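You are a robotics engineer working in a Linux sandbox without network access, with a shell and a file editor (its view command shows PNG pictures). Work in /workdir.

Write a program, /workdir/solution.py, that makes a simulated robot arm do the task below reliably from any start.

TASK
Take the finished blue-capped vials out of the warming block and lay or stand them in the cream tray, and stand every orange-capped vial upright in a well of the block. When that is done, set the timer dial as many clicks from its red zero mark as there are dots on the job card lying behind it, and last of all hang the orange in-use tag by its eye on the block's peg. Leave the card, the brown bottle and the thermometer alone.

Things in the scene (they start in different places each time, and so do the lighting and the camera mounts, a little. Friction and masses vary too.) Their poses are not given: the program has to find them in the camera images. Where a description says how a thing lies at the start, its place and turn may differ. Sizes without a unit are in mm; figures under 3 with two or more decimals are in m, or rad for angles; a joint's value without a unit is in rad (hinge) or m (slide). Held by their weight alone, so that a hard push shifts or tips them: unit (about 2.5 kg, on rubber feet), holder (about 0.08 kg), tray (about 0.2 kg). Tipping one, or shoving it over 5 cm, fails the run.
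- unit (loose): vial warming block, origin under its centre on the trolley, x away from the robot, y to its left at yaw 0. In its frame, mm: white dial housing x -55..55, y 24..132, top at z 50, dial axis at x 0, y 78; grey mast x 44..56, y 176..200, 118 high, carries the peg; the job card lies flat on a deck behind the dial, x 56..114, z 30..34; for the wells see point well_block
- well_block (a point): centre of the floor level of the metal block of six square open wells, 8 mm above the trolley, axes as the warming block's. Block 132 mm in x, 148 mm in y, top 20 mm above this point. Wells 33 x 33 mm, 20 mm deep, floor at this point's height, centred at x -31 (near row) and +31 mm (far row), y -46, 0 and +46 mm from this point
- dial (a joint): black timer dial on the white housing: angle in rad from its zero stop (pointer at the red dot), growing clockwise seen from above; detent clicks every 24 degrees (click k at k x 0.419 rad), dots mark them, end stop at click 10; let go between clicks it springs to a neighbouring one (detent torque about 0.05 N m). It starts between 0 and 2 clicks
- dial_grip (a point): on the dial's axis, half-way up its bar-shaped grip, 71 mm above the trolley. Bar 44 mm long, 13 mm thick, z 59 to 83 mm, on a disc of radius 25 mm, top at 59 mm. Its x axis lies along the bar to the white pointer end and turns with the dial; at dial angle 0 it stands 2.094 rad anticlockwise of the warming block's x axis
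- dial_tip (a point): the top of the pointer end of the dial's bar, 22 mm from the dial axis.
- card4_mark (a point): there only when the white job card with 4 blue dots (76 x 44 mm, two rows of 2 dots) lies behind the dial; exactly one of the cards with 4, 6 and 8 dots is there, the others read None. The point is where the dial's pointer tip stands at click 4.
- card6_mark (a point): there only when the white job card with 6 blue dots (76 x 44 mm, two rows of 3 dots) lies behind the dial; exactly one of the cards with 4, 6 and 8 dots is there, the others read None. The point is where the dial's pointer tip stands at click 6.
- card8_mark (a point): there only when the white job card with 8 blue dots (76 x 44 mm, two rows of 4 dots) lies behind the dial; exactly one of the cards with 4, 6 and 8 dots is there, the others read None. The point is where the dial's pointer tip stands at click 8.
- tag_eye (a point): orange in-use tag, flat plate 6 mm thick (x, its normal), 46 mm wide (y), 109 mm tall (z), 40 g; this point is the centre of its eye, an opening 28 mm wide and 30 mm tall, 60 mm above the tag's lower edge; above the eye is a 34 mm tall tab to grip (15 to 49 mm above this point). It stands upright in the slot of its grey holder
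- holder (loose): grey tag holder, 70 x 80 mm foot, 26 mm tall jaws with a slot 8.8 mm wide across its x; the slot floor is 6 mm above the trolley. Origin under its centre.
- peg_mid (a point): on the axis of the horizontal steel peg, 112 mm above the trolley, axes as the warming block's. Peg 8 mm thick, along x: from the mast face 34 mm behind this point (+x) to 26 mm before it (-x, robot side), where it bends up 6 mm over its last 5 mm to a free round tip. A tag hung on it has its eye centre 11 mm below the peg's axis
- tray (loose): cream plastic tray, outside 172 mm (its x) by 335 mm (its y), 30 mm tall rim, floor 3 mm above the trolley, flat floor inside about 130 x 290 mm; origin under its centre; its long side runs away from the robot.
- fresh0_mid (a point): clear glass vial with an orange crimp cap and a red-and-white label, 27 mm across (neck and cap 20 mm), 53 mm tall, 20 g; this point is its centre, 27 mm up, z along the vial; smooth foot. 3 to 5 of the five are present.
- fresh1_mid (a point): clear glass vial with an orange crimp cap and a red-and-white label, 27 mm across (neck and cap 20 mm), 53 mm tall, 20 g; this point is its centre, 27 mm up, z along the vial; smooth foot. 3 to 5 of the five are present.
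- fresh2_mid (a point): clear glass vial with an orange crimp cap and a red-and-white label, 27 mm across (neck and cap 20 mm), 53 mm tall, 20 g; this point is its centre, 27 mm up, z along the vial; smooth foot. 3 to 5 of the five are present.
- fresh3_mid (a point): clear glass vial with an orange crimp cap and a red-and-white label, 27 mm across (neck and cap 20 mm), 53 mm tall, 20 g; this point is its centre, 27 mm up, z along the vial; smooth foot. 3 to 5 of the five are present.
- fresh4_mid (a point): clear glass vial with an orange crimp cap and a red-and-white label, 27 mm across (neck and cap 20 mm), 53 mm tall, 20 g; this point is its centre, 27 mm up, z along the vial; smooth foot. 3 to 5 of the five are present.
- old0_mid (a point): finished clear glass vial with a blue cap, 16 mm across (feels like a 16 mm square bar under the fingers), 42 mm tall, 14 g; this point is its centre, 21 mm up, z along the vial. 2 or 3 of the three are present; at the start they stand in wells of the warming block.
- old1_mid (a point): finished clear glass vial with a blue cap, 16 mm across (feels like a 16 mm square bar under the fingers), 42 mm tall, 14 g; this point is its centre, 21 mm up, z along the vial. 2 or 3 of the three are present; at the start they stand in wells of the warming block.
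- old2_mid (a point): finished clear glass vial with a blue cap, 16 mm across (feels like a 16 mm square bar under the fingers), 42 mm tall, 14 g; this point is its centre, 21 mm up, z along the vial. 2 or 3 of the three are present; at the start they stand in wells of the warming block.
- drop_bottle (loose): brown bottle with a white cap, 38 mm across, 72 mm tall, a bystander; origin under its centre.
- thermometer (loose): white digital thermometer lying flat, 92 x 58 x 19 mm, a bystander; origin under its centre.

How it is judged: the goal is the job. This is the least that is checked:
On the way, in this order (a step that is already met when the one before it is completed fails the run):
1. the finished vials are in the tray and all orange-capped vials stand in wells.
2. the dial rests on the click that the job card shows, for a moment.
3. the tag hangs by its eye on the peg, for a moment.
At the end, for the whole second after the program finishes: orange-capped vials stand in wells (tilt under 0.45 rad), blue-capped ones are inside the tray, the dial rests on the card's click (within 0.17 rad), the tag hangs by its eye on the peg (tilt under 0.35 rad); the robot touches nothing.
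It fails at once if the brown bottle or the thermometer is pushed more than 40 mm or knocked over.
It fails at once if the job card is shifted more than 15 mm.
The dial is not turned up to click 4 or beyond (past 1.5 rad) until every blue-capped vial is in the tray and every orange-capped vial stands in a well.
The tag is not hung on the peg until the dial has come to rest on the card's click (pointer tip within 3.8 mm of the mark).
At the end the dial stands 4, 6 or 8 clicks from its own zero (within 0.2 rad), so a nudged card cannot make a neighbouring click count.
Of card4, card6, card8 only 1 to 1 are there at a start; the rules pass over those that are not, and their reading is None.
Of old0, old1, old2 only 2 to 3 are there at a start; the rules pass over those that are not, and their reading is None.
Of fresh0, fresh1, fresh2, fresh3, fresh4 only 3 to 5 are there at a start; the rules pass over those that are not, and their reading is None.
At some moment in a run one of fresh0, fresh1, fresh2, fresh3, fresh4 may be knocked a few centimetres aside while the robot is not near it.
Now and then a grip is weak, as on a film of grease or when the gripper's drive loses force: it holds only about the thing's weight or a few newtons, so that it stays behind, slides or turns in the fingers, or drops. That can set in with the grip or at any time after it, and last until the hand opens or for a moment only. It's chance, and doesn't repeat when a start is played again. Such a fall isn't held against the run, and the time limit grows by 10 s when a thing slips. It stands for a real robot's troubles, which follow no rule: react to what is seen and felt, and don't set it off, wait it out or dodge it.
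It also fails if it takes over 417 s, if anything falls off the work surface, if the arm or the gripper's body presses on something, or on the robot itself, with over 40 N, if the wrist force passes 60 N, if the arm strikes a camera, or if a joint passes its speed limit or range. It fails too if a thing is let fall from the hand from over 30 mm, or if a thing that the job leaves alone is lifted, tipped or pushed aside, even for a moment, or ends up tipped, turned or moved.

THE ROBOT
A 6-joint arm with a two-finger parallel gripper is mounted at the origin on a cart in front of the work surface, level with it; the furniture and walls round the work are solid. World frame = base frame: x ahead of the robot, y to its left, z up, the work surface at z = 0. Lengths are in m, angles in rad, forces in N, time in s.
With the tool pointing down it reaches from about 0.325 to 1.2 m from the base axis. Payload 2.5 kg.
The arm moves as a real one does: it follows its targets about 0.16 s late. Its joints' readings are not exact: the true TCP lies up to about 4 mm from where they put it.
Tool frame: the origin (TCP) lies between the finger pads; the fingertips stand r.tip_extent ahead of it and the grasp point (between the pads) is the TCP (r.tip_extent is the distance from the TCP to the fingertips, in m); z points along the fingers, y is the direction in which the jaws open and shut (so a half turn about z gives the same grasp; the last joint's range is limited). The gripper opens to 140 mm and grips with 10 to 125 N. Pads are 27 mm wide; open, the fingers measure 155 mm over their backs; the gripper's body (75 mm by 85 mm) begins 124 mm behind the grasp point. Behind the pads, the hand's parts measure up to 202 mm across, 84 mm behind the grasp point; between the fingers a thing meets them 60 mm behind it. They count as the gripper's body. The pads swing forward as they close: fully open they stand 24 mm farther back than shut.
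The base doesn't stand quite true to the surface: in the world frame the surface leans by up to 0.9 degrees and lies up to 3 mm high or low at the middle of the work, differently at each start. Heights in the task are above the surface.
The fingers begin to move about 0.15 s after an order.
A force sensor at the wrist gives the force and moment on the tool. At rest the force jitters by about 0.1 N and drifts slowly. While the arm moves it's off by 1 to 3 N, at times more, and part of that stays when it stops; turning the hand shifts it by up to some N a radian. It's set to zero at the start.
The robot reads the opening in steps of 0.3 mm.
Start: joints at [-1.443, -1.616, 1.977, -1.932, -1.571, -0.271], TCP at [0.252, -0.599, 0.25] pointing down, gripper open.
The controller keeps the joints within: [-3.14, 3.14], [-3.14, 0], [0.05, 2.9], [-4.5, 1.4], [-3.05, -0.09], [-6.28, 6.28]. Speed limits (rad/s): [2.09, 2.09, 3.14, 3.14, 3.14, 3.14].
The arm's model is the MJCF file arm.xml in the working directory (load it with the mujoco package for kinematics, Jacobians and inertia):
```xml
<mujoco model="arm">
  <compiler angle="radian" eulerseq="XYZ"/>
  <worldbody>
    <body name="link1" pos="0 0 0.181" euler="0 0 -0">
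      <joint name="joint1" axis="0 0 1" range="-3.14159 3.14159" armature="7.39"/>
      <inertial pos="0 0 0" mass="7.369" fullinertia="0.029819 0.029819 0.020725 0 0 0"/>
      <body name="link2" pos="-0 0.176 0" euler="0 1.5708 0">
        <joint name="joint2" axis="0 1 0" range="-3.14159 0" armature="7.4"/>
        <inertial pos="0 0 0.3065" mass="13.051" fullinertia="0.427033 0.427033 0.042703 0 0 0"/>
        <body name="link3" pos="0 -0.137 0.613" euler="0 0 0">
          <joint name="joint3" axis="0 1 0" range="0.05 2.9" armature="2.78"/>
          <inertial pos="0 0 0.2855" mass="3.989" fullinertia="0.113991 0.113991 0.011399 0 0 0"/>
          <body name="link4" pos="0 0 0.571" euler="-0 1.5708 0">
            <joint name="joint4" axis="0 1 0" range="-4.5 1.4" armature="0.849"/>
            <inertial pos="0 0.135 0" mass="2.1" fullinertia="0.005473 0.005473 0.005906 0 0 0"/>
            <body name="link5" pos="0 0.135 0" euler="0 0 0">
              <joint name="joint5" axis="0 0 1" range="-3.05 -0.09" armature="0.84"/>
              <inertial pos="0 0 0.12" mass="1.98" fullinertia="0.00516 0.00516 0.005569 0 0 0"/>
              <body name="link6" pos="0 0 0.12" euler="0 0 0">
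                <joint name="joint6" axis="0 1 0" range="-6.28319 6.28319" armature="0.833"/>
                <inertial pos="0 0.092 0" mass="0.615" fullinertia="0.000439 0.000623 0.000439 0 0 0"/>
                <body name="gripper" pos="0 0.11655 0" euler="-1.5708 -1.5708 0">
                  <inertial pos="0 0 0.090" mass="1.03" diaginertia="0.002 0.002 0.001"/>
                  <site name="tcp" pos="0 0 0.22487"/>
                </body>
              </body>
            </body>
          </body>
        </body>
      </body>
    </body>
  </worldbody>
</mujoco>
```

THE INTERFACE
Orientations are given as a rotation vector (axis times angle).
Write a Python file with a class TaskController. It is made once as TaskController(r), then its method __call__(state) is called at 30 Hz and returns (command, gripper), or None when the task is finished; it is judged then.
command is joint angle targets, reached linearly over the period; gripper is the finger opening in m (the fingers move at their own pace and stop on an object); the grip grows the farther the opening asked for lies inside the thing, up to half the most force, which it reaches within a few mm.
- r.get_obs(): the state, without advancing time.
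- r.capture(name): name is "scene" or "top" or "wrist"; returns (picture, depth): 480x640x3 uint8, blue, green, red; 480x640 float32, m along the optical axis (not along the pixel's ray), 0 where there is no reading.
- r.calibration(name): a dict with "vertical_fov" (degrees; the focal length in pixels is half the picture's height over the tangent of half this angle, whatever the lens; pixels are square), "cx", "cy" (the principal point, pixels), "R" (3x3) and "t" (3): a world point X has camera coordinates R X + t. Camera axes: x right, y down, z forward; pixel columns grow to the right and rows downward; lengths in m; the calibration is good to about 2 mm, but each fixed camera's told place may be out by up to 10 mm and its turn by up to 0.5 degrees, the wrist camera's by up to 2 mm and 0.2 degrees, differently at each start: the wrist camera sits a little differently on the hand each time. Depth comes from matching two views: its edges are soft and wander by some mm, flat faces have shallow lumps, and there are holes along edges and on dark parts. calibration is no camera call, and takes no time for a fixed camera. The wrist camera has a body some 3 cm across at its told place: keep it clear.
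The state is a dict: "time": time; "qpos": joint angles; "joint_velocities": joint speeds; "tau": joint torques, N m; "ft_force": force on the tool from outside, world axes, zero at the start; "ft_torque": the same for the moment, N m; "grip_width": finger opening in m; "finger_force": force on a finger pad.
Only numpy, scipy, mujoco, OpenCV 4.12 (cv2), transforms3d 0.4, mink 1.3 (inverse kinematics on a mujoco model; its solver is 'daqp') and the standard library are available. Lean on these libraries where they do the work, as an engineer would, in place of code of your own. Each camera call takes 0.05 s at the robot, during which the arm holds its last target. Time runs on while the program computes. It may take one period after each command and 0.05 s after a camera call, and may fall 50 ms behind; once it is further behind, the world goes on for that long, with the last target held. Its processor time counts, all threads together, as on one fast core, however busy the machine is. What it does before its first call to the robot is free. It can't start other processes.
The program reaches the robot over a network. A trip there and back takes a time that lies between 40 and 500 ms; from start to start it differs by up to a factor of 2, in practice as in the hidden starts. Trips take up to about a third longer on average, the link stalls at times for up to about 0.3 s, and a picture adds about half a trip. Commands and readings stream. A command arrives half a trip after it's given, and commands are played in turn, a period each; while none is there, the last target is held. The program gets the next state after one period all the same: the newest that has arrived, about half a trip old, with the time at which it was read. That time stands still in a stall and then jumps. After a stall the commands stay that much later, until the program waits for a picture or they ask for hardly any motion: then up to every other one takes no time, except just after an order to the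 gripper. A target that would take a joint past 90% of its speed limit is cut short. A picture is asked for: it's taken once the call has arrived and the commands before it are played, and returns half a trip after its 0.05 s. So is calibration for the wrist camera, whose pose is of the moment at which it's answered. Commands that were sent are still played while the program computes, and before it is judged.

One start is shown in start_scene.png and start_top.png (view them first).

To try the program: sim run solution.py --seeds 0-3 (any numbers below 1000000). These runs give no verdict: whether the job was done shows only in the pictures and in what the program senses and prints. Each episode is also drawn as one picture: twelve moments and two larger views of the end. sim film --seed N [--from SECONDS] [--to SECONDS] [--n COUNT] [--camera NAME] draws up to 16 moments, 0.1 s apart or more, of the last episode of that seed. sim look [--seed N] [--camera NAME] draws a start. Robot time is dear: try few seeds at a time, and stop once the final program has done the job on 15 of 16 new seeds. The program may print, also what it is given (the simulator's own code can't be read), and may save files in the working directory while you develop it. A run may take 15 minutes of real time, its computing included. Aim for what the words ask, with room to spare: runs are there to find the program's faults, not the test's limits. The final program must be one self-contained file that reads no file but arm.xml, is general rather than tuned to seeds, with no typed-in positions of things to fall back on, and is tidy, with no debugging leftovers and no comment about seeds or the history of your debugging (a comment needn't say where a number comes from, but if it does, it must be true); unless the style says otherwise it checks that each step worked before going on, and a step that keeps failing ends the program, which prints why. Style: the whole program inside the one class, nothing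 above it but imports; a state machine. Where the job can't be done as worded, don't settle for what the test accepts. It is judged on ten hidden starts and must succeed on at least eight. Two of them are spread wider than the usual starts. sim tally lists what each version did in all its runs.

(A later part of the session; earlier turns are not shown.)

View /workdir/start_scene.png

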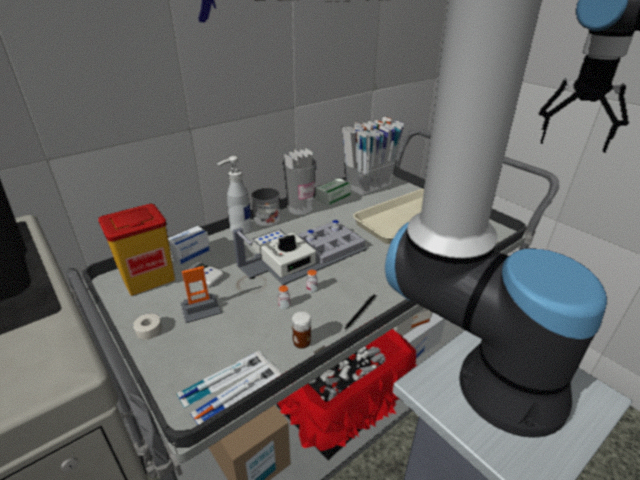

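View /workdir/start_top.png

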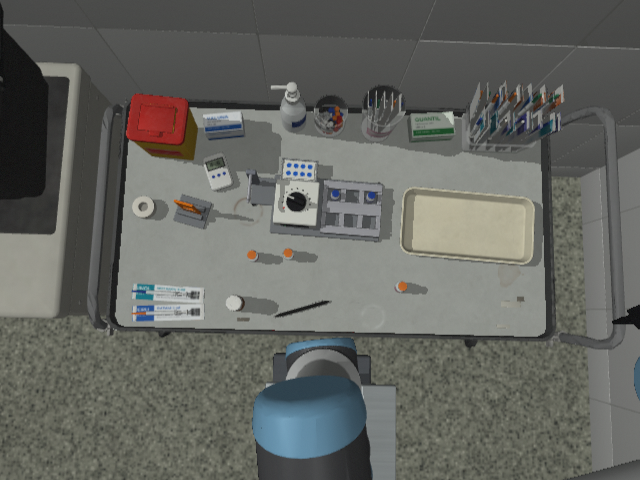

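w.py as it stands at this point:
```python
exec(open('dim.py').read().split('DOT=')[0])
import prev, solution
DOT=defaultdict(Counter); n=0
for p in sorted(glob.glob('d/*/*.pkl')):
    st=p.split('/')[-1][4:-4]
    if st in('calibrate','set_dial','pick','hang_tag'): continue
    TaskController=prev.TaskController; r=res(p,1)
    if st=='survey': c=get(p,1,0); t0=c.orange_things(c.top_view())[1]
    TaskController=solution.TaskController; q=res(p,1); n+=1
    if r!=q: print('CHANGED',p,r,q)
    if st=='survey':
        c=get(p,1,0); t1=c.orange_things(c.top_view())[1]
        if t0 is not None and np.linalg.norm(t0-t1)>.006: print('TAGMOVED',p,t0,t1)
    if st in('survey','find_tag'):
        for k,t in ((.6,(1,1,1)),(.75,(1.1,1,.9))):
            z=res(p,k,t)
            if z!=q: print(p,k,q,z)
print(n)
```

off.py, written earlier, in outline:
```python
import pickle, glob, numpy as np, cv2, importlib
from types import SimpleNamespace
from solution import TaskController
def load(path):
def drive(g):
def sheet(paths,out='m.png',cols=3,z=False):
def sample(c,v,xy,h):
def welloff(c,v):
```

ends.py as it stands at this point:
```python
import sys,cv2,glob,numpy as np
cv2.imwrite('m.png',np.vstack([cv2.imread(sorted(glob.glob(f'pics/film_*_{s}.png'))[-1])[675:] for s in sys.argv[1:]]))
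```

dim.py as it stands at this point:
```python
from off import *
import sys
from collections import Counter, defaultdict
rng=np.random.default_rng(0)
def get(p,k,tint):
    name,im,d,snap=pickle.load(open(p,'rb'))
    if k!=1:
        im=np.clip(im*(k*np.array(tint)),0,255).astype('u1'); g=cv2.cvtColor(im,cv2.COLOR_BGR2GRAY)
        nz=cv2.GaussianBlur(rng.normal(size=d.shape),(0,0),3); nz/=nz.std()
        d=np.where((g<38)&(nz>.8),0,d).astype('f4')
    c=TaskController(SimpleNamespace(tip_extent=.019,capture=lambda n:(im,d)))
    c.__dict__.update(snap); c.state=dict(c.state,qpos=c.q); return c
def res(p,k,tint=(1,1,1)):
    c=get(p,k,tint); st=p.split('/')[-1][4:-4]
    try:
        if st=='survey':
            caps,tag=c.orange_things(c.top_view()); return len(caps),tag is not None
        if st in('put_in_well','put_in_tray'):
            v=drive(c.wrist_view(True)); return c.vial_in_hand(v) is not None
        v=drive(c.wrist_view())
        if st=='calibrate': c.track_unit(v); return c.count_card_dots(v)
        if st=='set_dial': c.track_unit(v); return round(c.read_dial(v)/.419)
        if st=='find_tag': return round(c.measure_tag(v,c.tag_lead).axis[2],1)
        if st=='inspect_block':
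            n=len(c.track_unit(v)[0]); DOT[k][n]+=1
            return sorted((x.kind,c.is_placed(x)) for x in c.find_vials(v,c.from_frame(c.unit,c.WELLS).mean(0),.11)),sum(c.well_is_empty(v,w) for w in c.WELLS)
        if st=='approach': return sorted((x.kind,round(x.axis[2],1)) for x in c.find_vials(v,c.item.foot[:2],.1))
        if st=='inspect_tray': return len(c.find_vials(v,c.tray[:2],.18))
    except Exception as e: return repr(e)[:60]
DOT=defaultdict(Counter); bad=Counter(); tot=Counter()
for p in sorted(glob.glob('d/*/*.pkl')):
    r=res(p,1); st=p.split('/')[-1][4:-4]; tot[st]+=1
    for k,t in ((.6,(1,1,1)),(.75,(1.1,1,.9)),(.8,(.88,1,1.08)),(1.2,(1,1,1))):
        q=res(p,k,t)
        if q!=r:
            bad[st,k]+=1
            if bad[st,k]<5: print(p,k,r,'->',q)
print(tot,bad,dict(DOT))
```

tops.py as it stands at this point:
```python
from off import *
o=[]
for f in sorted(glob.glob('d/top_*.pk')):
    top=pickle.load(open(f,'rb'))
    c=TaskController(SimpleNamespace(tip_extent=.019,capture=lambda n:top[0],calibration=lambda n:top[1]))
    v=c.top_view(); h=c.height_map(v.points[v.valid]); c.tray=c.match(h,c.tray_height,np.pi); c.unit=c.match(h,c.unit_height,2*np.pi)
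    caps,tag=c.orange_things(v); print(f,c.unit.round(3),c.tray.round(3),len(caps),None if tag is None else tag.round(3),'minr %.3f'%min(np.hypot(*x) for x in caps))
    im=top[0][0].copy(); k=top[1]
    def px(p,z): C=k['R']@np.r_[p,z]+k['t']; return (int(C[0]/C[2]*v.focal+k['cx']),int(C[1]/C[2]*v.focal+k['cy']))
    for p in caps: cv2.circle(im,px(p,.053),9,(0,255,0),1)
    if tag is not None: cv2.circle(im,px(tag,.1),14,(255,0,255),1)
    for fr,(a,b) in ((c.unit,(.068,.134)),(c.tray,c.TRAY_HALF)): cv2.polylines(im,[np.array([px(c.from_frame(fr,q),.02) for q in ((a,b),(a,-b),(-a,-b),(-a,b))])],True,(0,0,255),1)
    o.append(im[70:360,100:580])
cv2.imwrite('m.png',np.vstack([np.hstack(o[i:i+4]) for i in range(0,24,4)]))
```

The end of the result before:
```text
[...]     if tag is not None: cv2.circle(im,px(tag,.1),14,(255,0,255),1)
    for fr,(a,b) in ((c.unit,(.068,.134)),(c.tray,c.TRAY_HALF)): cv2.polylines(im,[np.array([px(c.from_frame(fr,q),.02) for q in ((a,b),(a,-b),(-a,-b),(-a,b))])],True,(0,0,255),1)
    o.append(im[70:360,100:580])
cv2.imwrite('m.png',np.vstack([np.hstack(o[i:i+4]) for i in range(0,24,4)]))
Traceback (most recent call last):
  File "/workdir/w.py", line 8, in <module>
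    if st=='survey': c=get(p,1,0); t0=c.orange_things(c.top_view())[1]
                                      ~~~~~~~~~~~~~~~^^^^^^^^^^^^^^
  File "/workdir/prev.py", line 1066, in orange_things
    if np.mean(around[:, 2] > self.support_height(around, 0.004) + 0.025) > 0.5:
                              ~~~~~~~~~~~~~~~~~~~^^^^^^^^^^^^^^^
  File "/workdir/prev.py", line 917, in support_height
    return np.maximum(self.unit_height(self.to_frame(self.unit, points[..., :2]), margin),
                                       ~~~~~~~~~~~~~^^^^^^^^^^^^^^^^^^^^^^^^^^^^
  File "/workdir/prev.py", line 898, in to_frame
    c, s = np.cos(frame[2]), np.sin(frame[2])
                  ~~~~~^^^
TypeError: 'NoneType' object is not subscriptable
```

```bash
cd /workdir && python - <<'E'
s=open('dim.py').read()
s=s.replace("c.state=dict(c.state,qpos=c.q); return c","""c.state=dict(c.state,qpos=c.q)
    if c.unit is None:
        if p not in UT:
            v=c.top_view(); h=c.height_map(v.points[v.valid]); UT[p]=c.match(h,c.unit_height,2*np.pi),c.match(h,c.tray_height,np.pi)
        c.unit,c.tray=UT[p]
    return c""").replace("rng=","UT={}\nrng=")
open('dim.py','w').write(s)
E
python w.py; python tops.py > t_new.txt; sed 's/from off import \*/from off import *\nfrom prev import TaskController/' tops.py > tops2.py; python tops2.py > t_old.txt; diff t_old.txt t_new.txt
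```

```text
475
6c6
< d/top_3432.pk [ 0.608 -0.044  0.098] [ 0.532 -0.376  0.009] 4 [0.531 0.369] minr 0.423
---
> d/top_3432.pk [ 0.608 -0.044  0.098] [ 0.532 -0.376  0.009] 4 [0.53  0.369] minr 0.423
10c10
< d/top_5249.pk [ 0.588 -0.024 -0.042] [ 0.512 -0.356 -0.031] 4 [0.544 0.321] minr 0.433
---
> d/top_5249.pk [ 0.588 -0.024 -0.042] [ 0.512 -0.356 -0.031] 4 [0.544 0.32 ] minr 0.433
20c20
< d/top_7869.pk [ 0.604  0.052 -0.122] [ 0.56  -0.356 -0.071] 5 [0.519 0.309] minr 0.449
---
> d/top_7869.pk [ 0.604  0.052 -0.122] [ 0.56  -0.356 -0.071] 5 [0.519 0.308] minr 0.449
24c24
< d/top_9462.pk [ 0.564 -0.056 -0.102] [ 0.508 -0.376  0.069] 5 [0.547 0.377] minr 0.417
---
> d/top_9462.pk [ 0.564 -0.056 -0.102] [ 0.508 -0.376  0.069] 5 [0.546 0.377] minr 0.417
```

```bash
cd /workdir && md5sum solution.py && sim run solution.py --seeds 208-211 2>&1 | grep -v drawn; python ends.py 208 209 210 211
```

View /workdir/m.png

```text
a0829776166954afa8287da06d3dd7d2  solution.py
seed 208: ran (217.62 s, 1.16 s of it while the program computed)
  peaks (forces smoothed over 0.04 s; joint_speed as a share of its limit): {'wrist_N': 5.45, 'joint_speed': 0.69}
  printed:
    96 s, put_in_well: the thing slipped out of the fingers
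    Done: vials changed, timer set, tag hung.
seed 209: ran (197.88 s, 1.41 s of it while the program computed)
  peaks (forces smoothed over 0.04 s; joint_speed as a share of its limit): {'wrist_N': 13.57, 'joint_speed': 0.69}
  printed:
    109 s, pick: the thing slipped out of the fingers
    Done: vials changed, timer set, tag hung.
seed 210: ran (188.09 s, 0.89 s of it while the program computed)
  peaks (forces smoothed over 0.04 s; joint_speed as a share of its limit): {'wrist_N': 5.12, 'joint_speed': 0.7}
  printed:
    Done: vials changed, timer set, tag hung.
seed 211: ran (178.21 s, 1.12 s of it while the program computed)
  peaks (forces smoothed over 0.04 s; joint_speed as a share of its limit): {'wrist_N': 12.34, 'joint_speed': 0.68}
  printed:
    Done: vials changed, timer set, tag hung.
4 run
```

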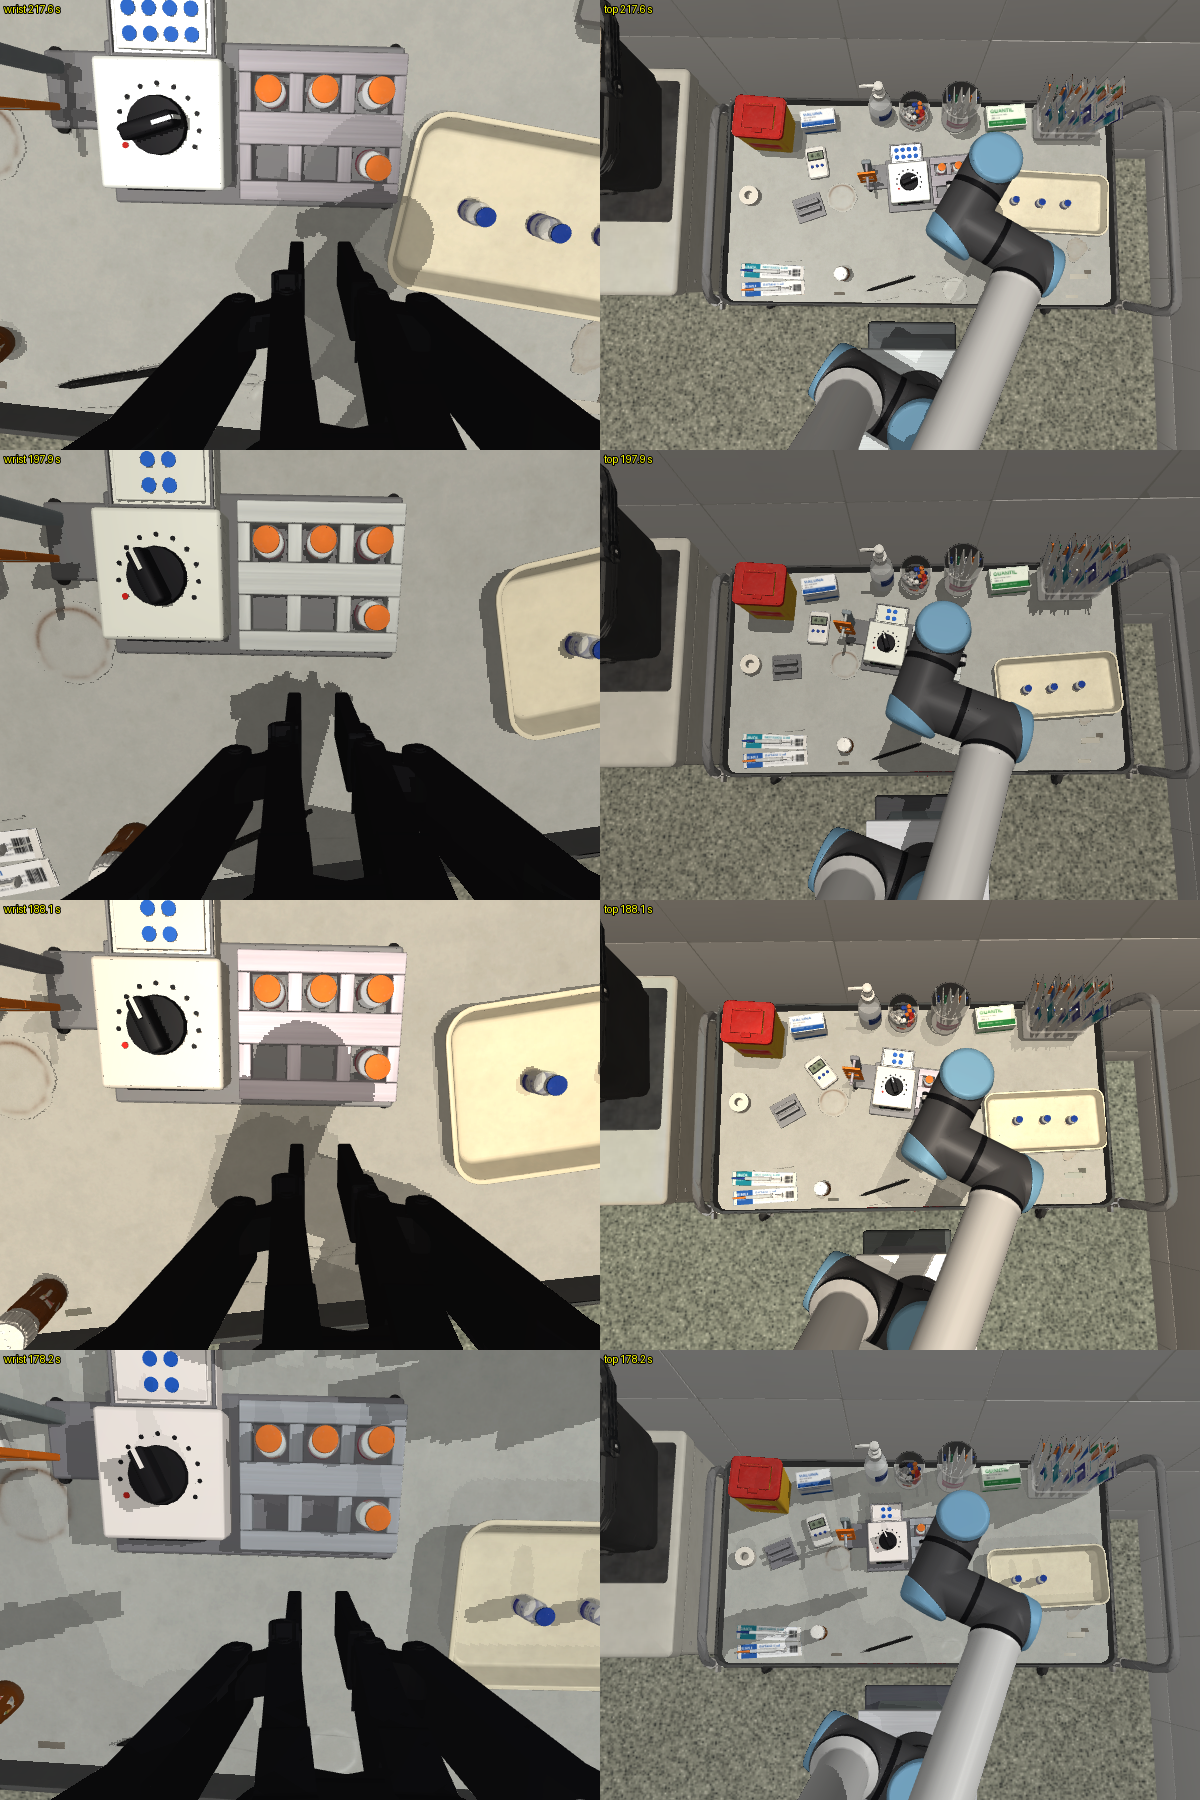

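```bash
cd /workdir && for s in 204 205 206 207 208 209 210 211; do sim look --seed $s --camera top; done; ls -t pics | head -8
```

```text
picture: /workdir/pics/look_8.png
picture: /workdir/pics/look_9.png
picture: /workdir/pics/look_10.png
picture: /workdir/pics/look_11.png
picture: /workdir/pics/look_12.png
picture: /workdir/pics/look_13.png
picture: /workdir/pics/look_14.png
picture: /workdir/pics/look_15.png
look_15.png
look_14.png
look_13.png
look_12.png
look_11.png
look_10.png
look_9.png
look_8.png
```

```bash
cd /workdir && cat > lk.py <<'E'
import cv2,numpy as np,sys
I=[cv2.imread(f'pics/look_{i}.png') for i in range(int(sys.argv[1]),int(sys.argv[2])+1)]
h,w=I[0].shape[:2]
I=[cv2.resize(i[int(h*.15):int(h*.78),int(w*.15):int(w*.92)],(660,400)) for i in I]
cv2.imwrite('m.png',np.vstack([np.hstack(I[i:i+2]) for i in range(0,len(I),2)]))
E
python lk.py 8 15
```

View /workdir/m.png

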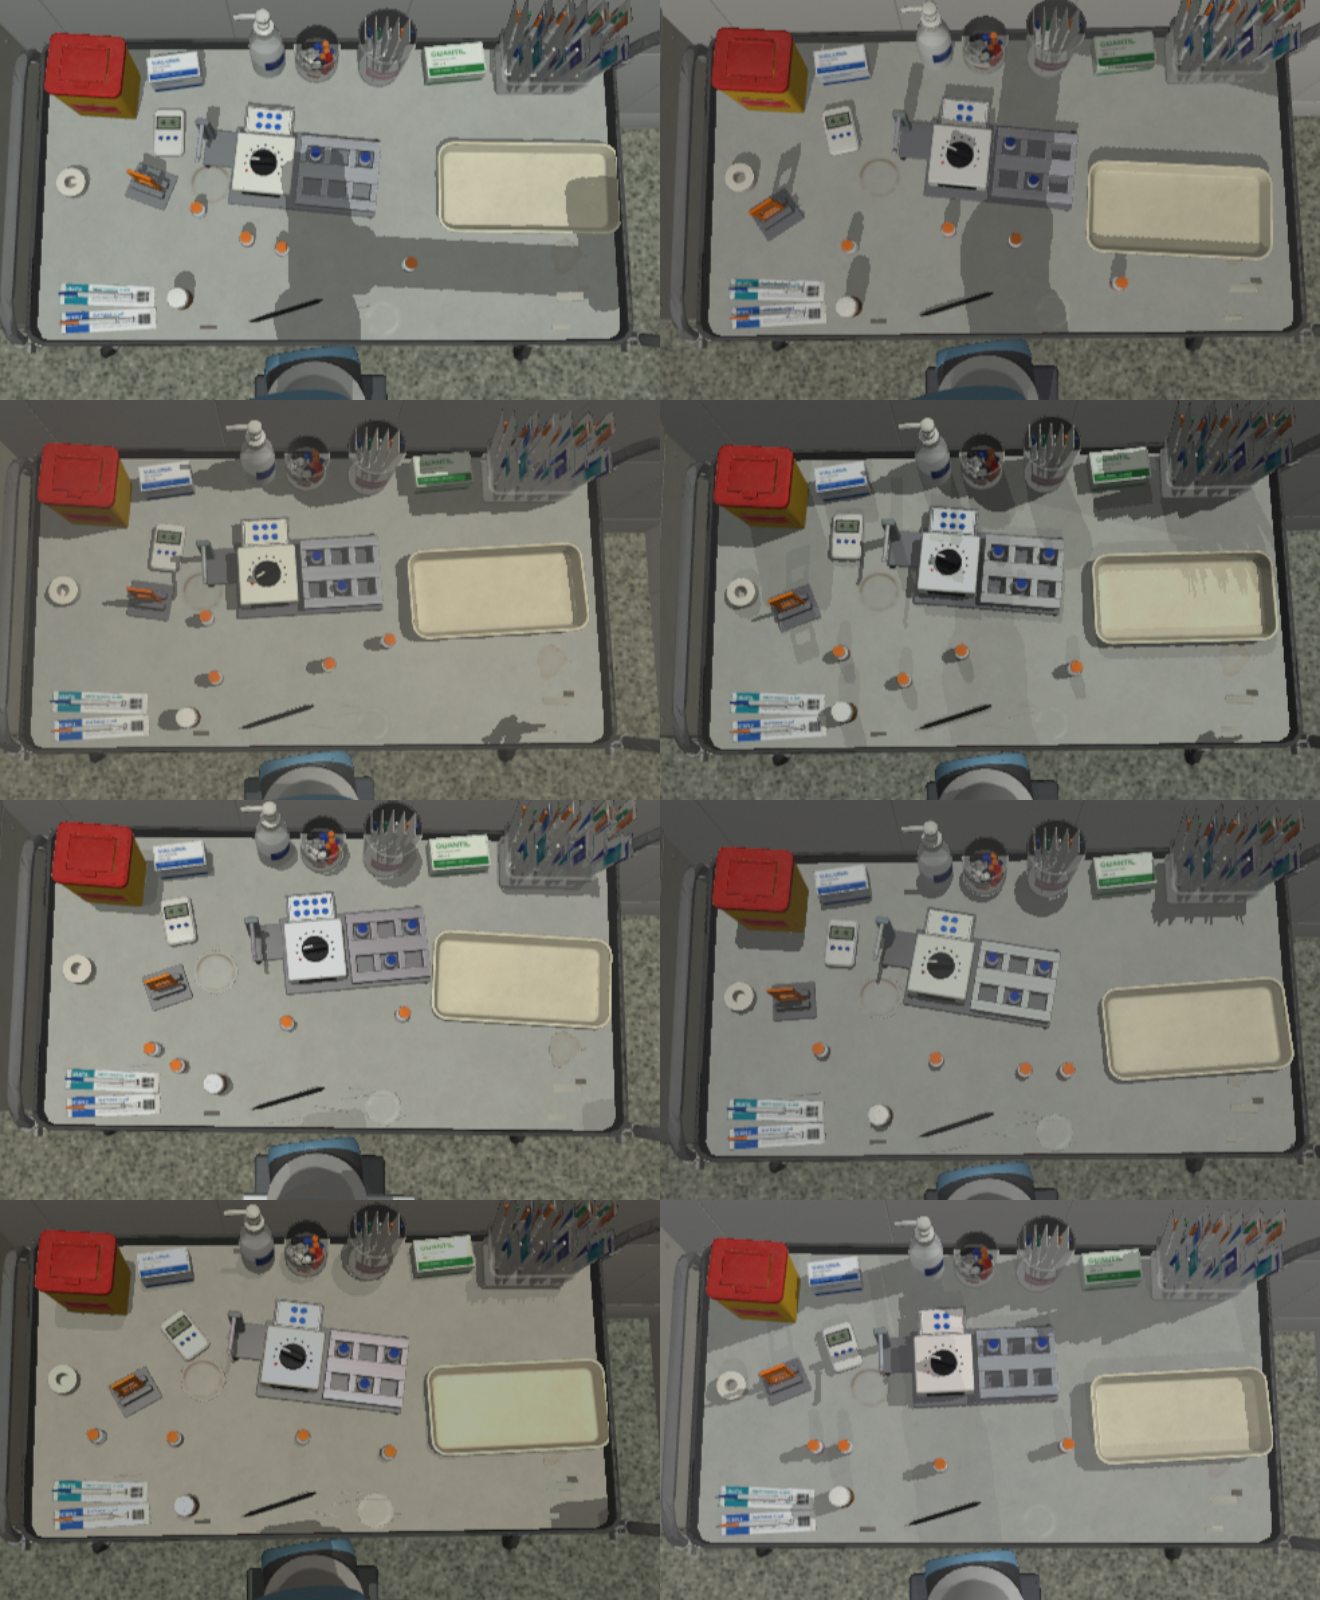

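```bash
cd /workdir && sim run solution.py --seeds 212-215 2>&1 | grep -v drawn; python ends.py 212 213 214 215
```

View /workdir/m.png

```text
seed 212: ran (199.85 s, 0.88 s of it while the program computed)
  peaks (forces smoothed over 0.04 s; joint_speed as a share of its limit): {'wrist_N': 5.84, 'joint_speed': 0.7}
  printed:
    Done: vials changed, timer set, tag hung.
seed 213: ran (182.15 s, 0.94 s of it while the program computed)
  peaks (forces smoothed over 0.04 s; joint_speed as a share of its limit): {'wrist_N': 4.33, 'joint_speed': 0.71}
  printed:
    Done: vials changed, timer set, tag hung.
seed 214: ran (180.19 s, 1.0 s of it while the program computed)
  peaks (forces smoothed over 0.04 s; joint_speed as a share of its limit): {'wrist_N': 4.86, 'joint_speed': 0.71}
  printed:
    Done: vials changed, timer set, tag hung.
seed 215: ran (202.61 s, 1.08 s of it while the program computed)
  peaks (forces smoothed over 0.04 s; joint_speed as a share of its limit): {'wrist_N': 13.18, 'joint_speed': 0.67}
  printed:
    Done: vials changed, timer set, tag hung.
4 run
```

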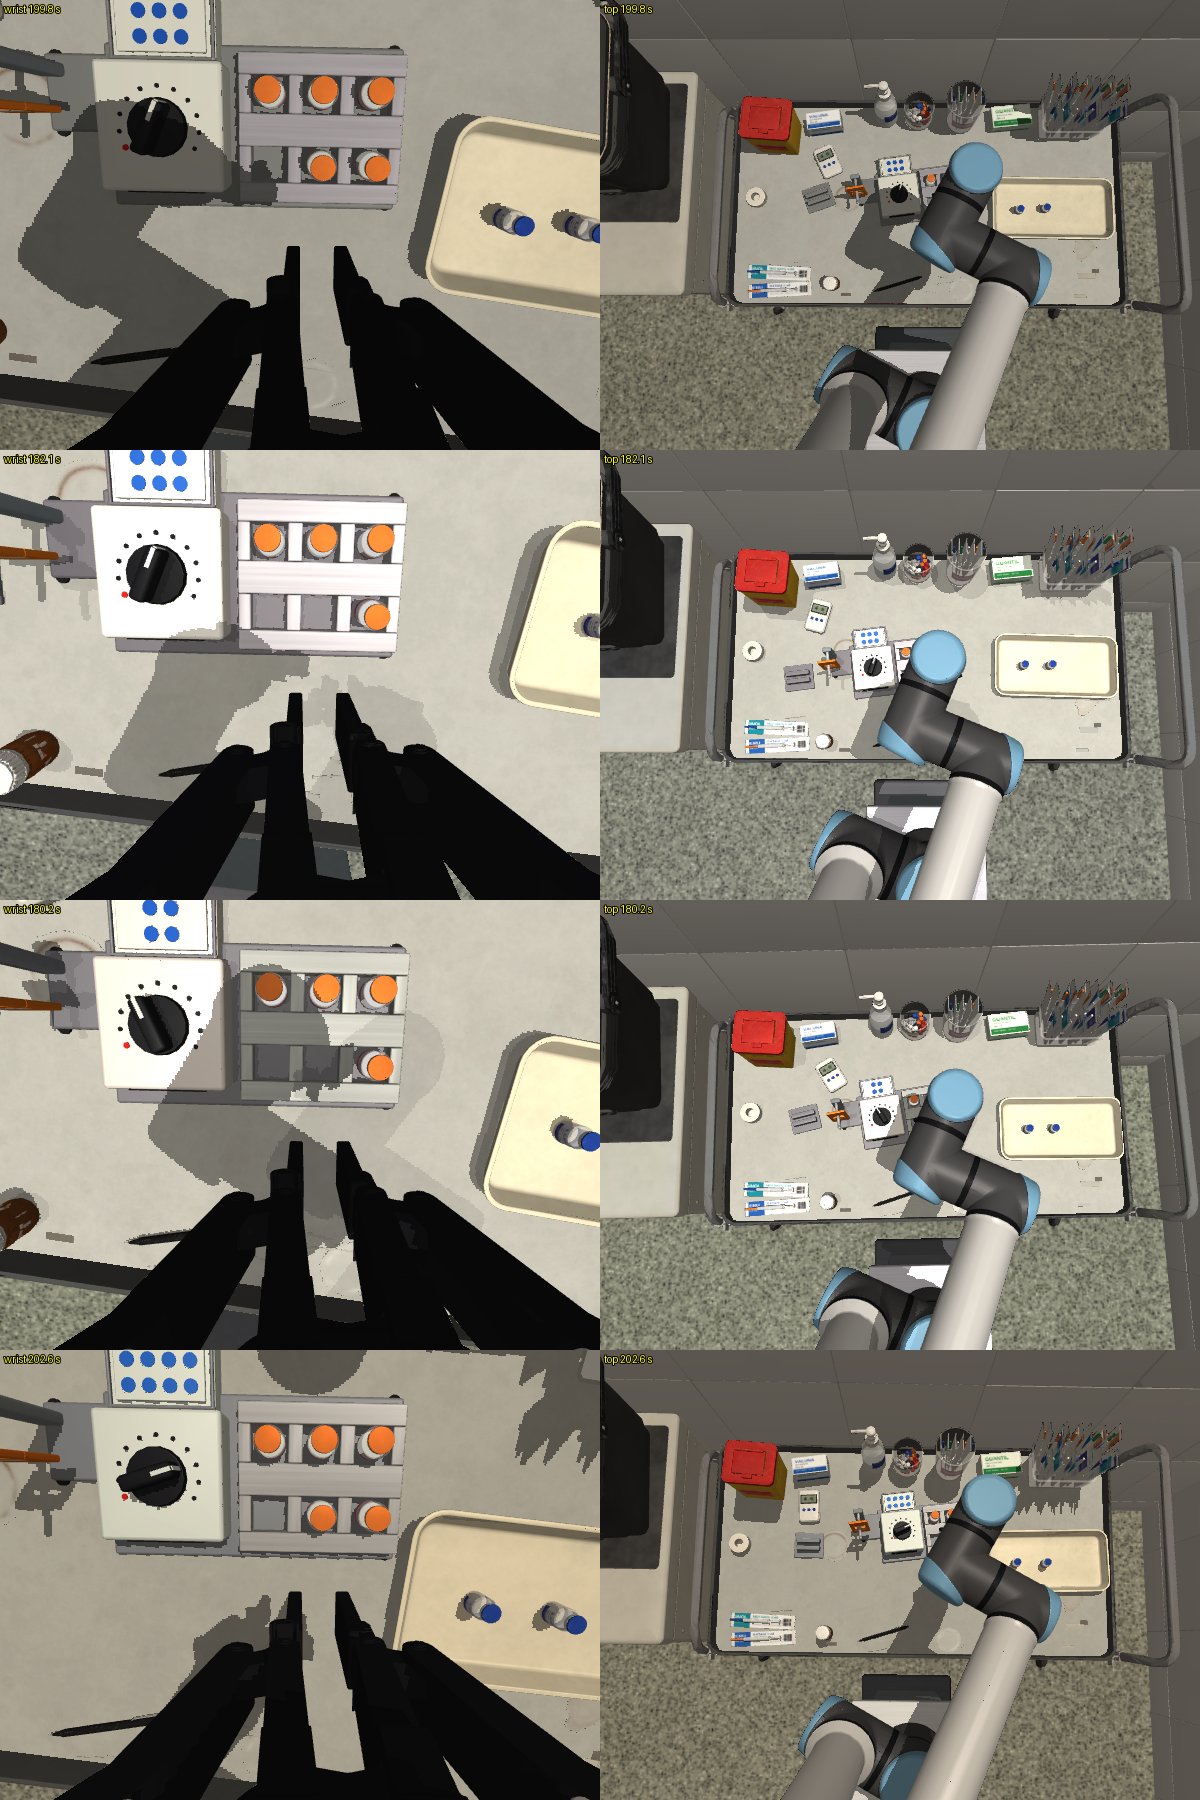

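```bash
cd /workdir && sim run solution.py --seeds 216-219 2>&1 | grep -v drawn; python ends.py 216 217 218 219
```

View /workdir/m.png

```text
seed 216: ran (212.58 s, 0.92 s of it while the program computed)
  peaks (forces smoothed over 0.04 s; joint_speed as a share of its limit): {'wrist_N': 4.6, 'joint_speed': 0.68}
  printed:
    Done: vials changed, timer set, tag hung.
seed 217: ran (199.98 s, 1.3 s of it while the program computed)
  peaks (forces smoothed over 0.04 s; joint_speed as a share of its limit): {'wrist_N': 13.87, 'joint_speed': 0.69}
  printed:
    21 s, pick: the thing slipped out of the fingers
    Done: vials changed, timer set, tag hung.
seed 218: ran (189.01 s, 0.94 s of it while the program computed)
  peaks (forces smoothed over 0.04 s; joint_speed as a share of its limit): {'wrist_N': 12.69, 'joint_speed': 0.69}
  printed:
    Done: vials changed, timer set, tag hung.
seed 219: ran (253.84 s, 1.64 s of it while the program computed)
  peaks (forces smoothed over 0.04 s; joint_speed as a share of its limit): {'wrist_N': 12.16, 'joint_speed': 0.69}
  printed:
    42 s, pick: the thing slipped out of the fingers
    58 s, pick: the thing slipped out of the fingers
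    Done: vials changed, timer set, tag hung.
4 run
```

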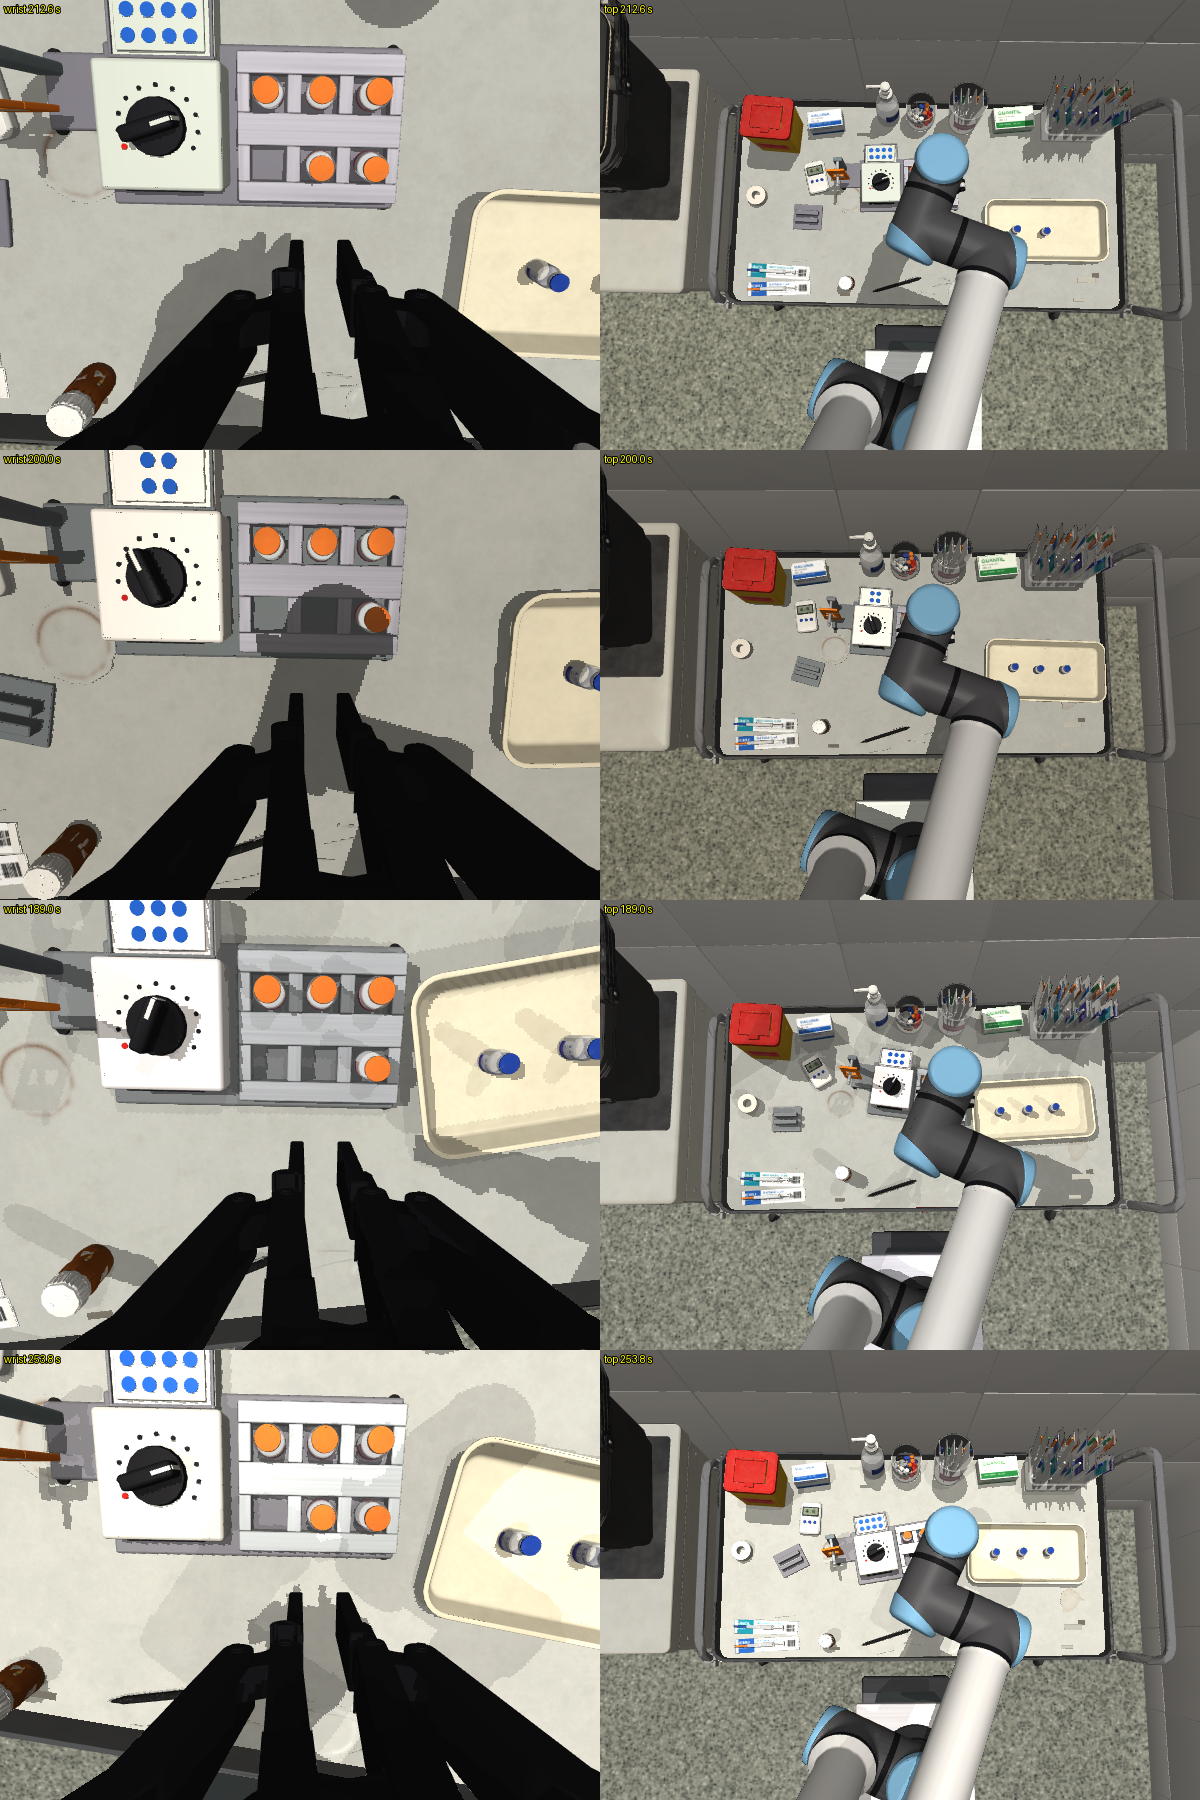

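```bash
cd /workdir && sim run solution.py --seeds 220-223 2>&1 | grep -v drawn; python ends.py 220 221 222 223; md5sum solution.py; sim tally | tail -6
```

View /workdir/m.png

```text
seed 220: ran (166.57 s, 1.03 s of it while the program computed)
  peaks (forces smoothed over 0.04 s; joint_speed as a share of its limit): {'wrist_N': 4.58, 'joint_speed': 0.69}
  printed:
    Done: vials changed, timer set, tag hung.
seed 221: ran (220.82 s, 2.0 s of it while the program computed)
  peaks (forces smoothed over 0.04 s; joint_speed as a share of its limit): {'wrist_N': 3.59, 'joint_speed': 0.69}
  printed:
    60 s, pick: the grip is too weak to carry the thing
    75 s, pick: the thing slipped out of the fingers
    Done: vials changed, timer set, tag hung.
seed 222: ran (207.94 s, 1.27 s of it while the program computed)
  peaks (forces smoothed over 0.04 s; joint_speed as a share of its limit): {'wrist_N': 4.61, 'joint_speed': 0.69}
  printed:
    Done: vials changed, timer set, tag hung.
seed 223: ran (189.89 s, 1.37 s of it while the program computed)
  peaks (forces smoothed over 0.04 s; joint_speed as a share of its limit): {'wrist_N': 5.87, 'joint_speed': 0.7}
  printed:
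    25 s, pick: the thing slipped out of the fingers
    Done: vials changed, timer set, tag hung.
4 run
a0829776166954afa8287da06d3dd7d2  solution.py
version 11, dev.py: 6 runs, on seeds 104-109; peak wrist force 13 N, highest fall 1 mm, largest shift of a thing to be left alone 1 mm
version 12, dev2.py: 3 runs, on seeds 110-112; peak wrist force 61 N, highest fall 38 mm, largest shift of a thing to be left alone 0 mm
version 13, dev2.py: 3 runs, on seeds 111-113; peak wrist force 34 N, highest fall 43 mm, largest shift of a thing to be left alone 0 mm
version 14, solution.py: 8 runs, on seeds 200-207; peak wrist force 14 N, highest fall 2 mm, largest shift of a thing to be left alone 0 mm
version 15, dev2.py: 1 runs, on seeds 205; peak wrist force 3 N, highest fall 1 mm, largest shift of a thing to be left alone 0 mm
version 16, solution.py as it stands: 16 runs, on seeds 208-223; peak wrist force 14 N, highest fall 7 mm, largest shift of a thing to be left alone 0 mm
```

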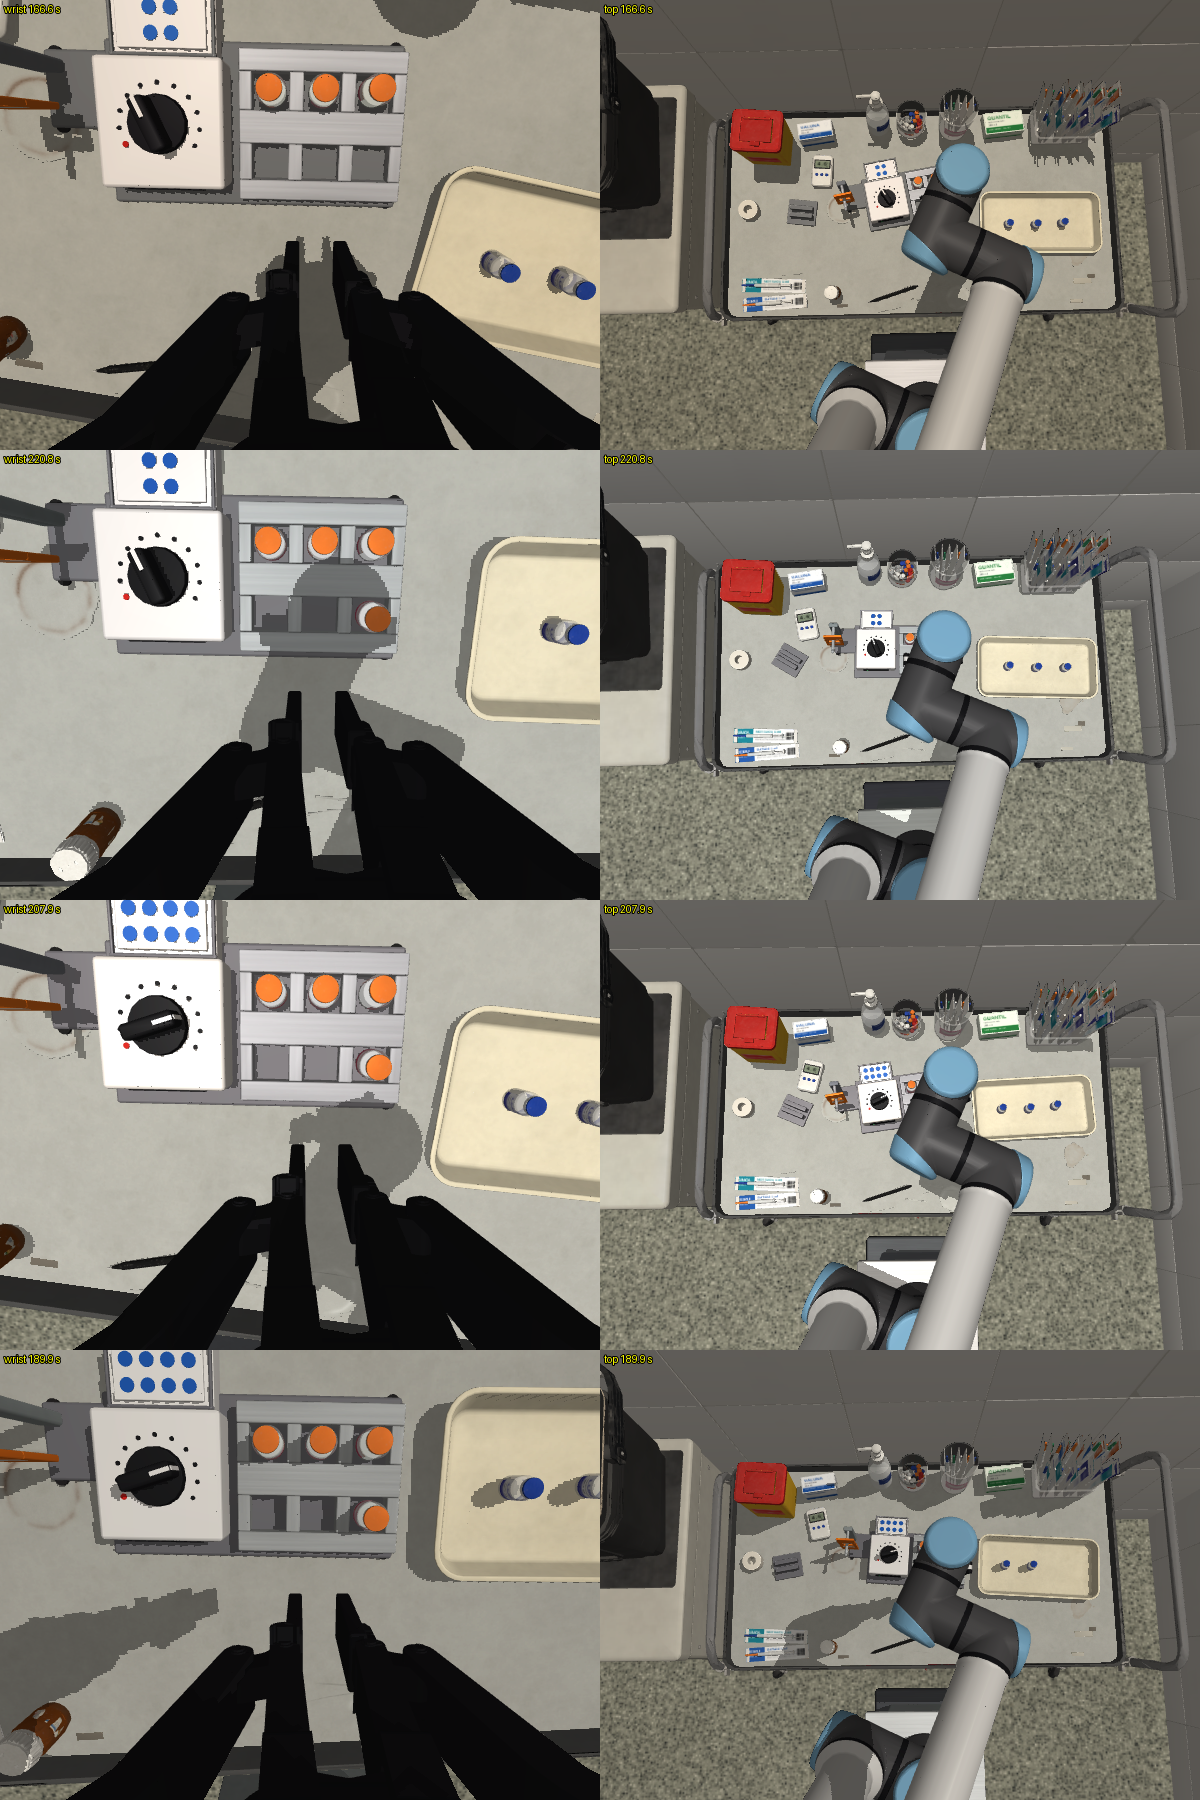

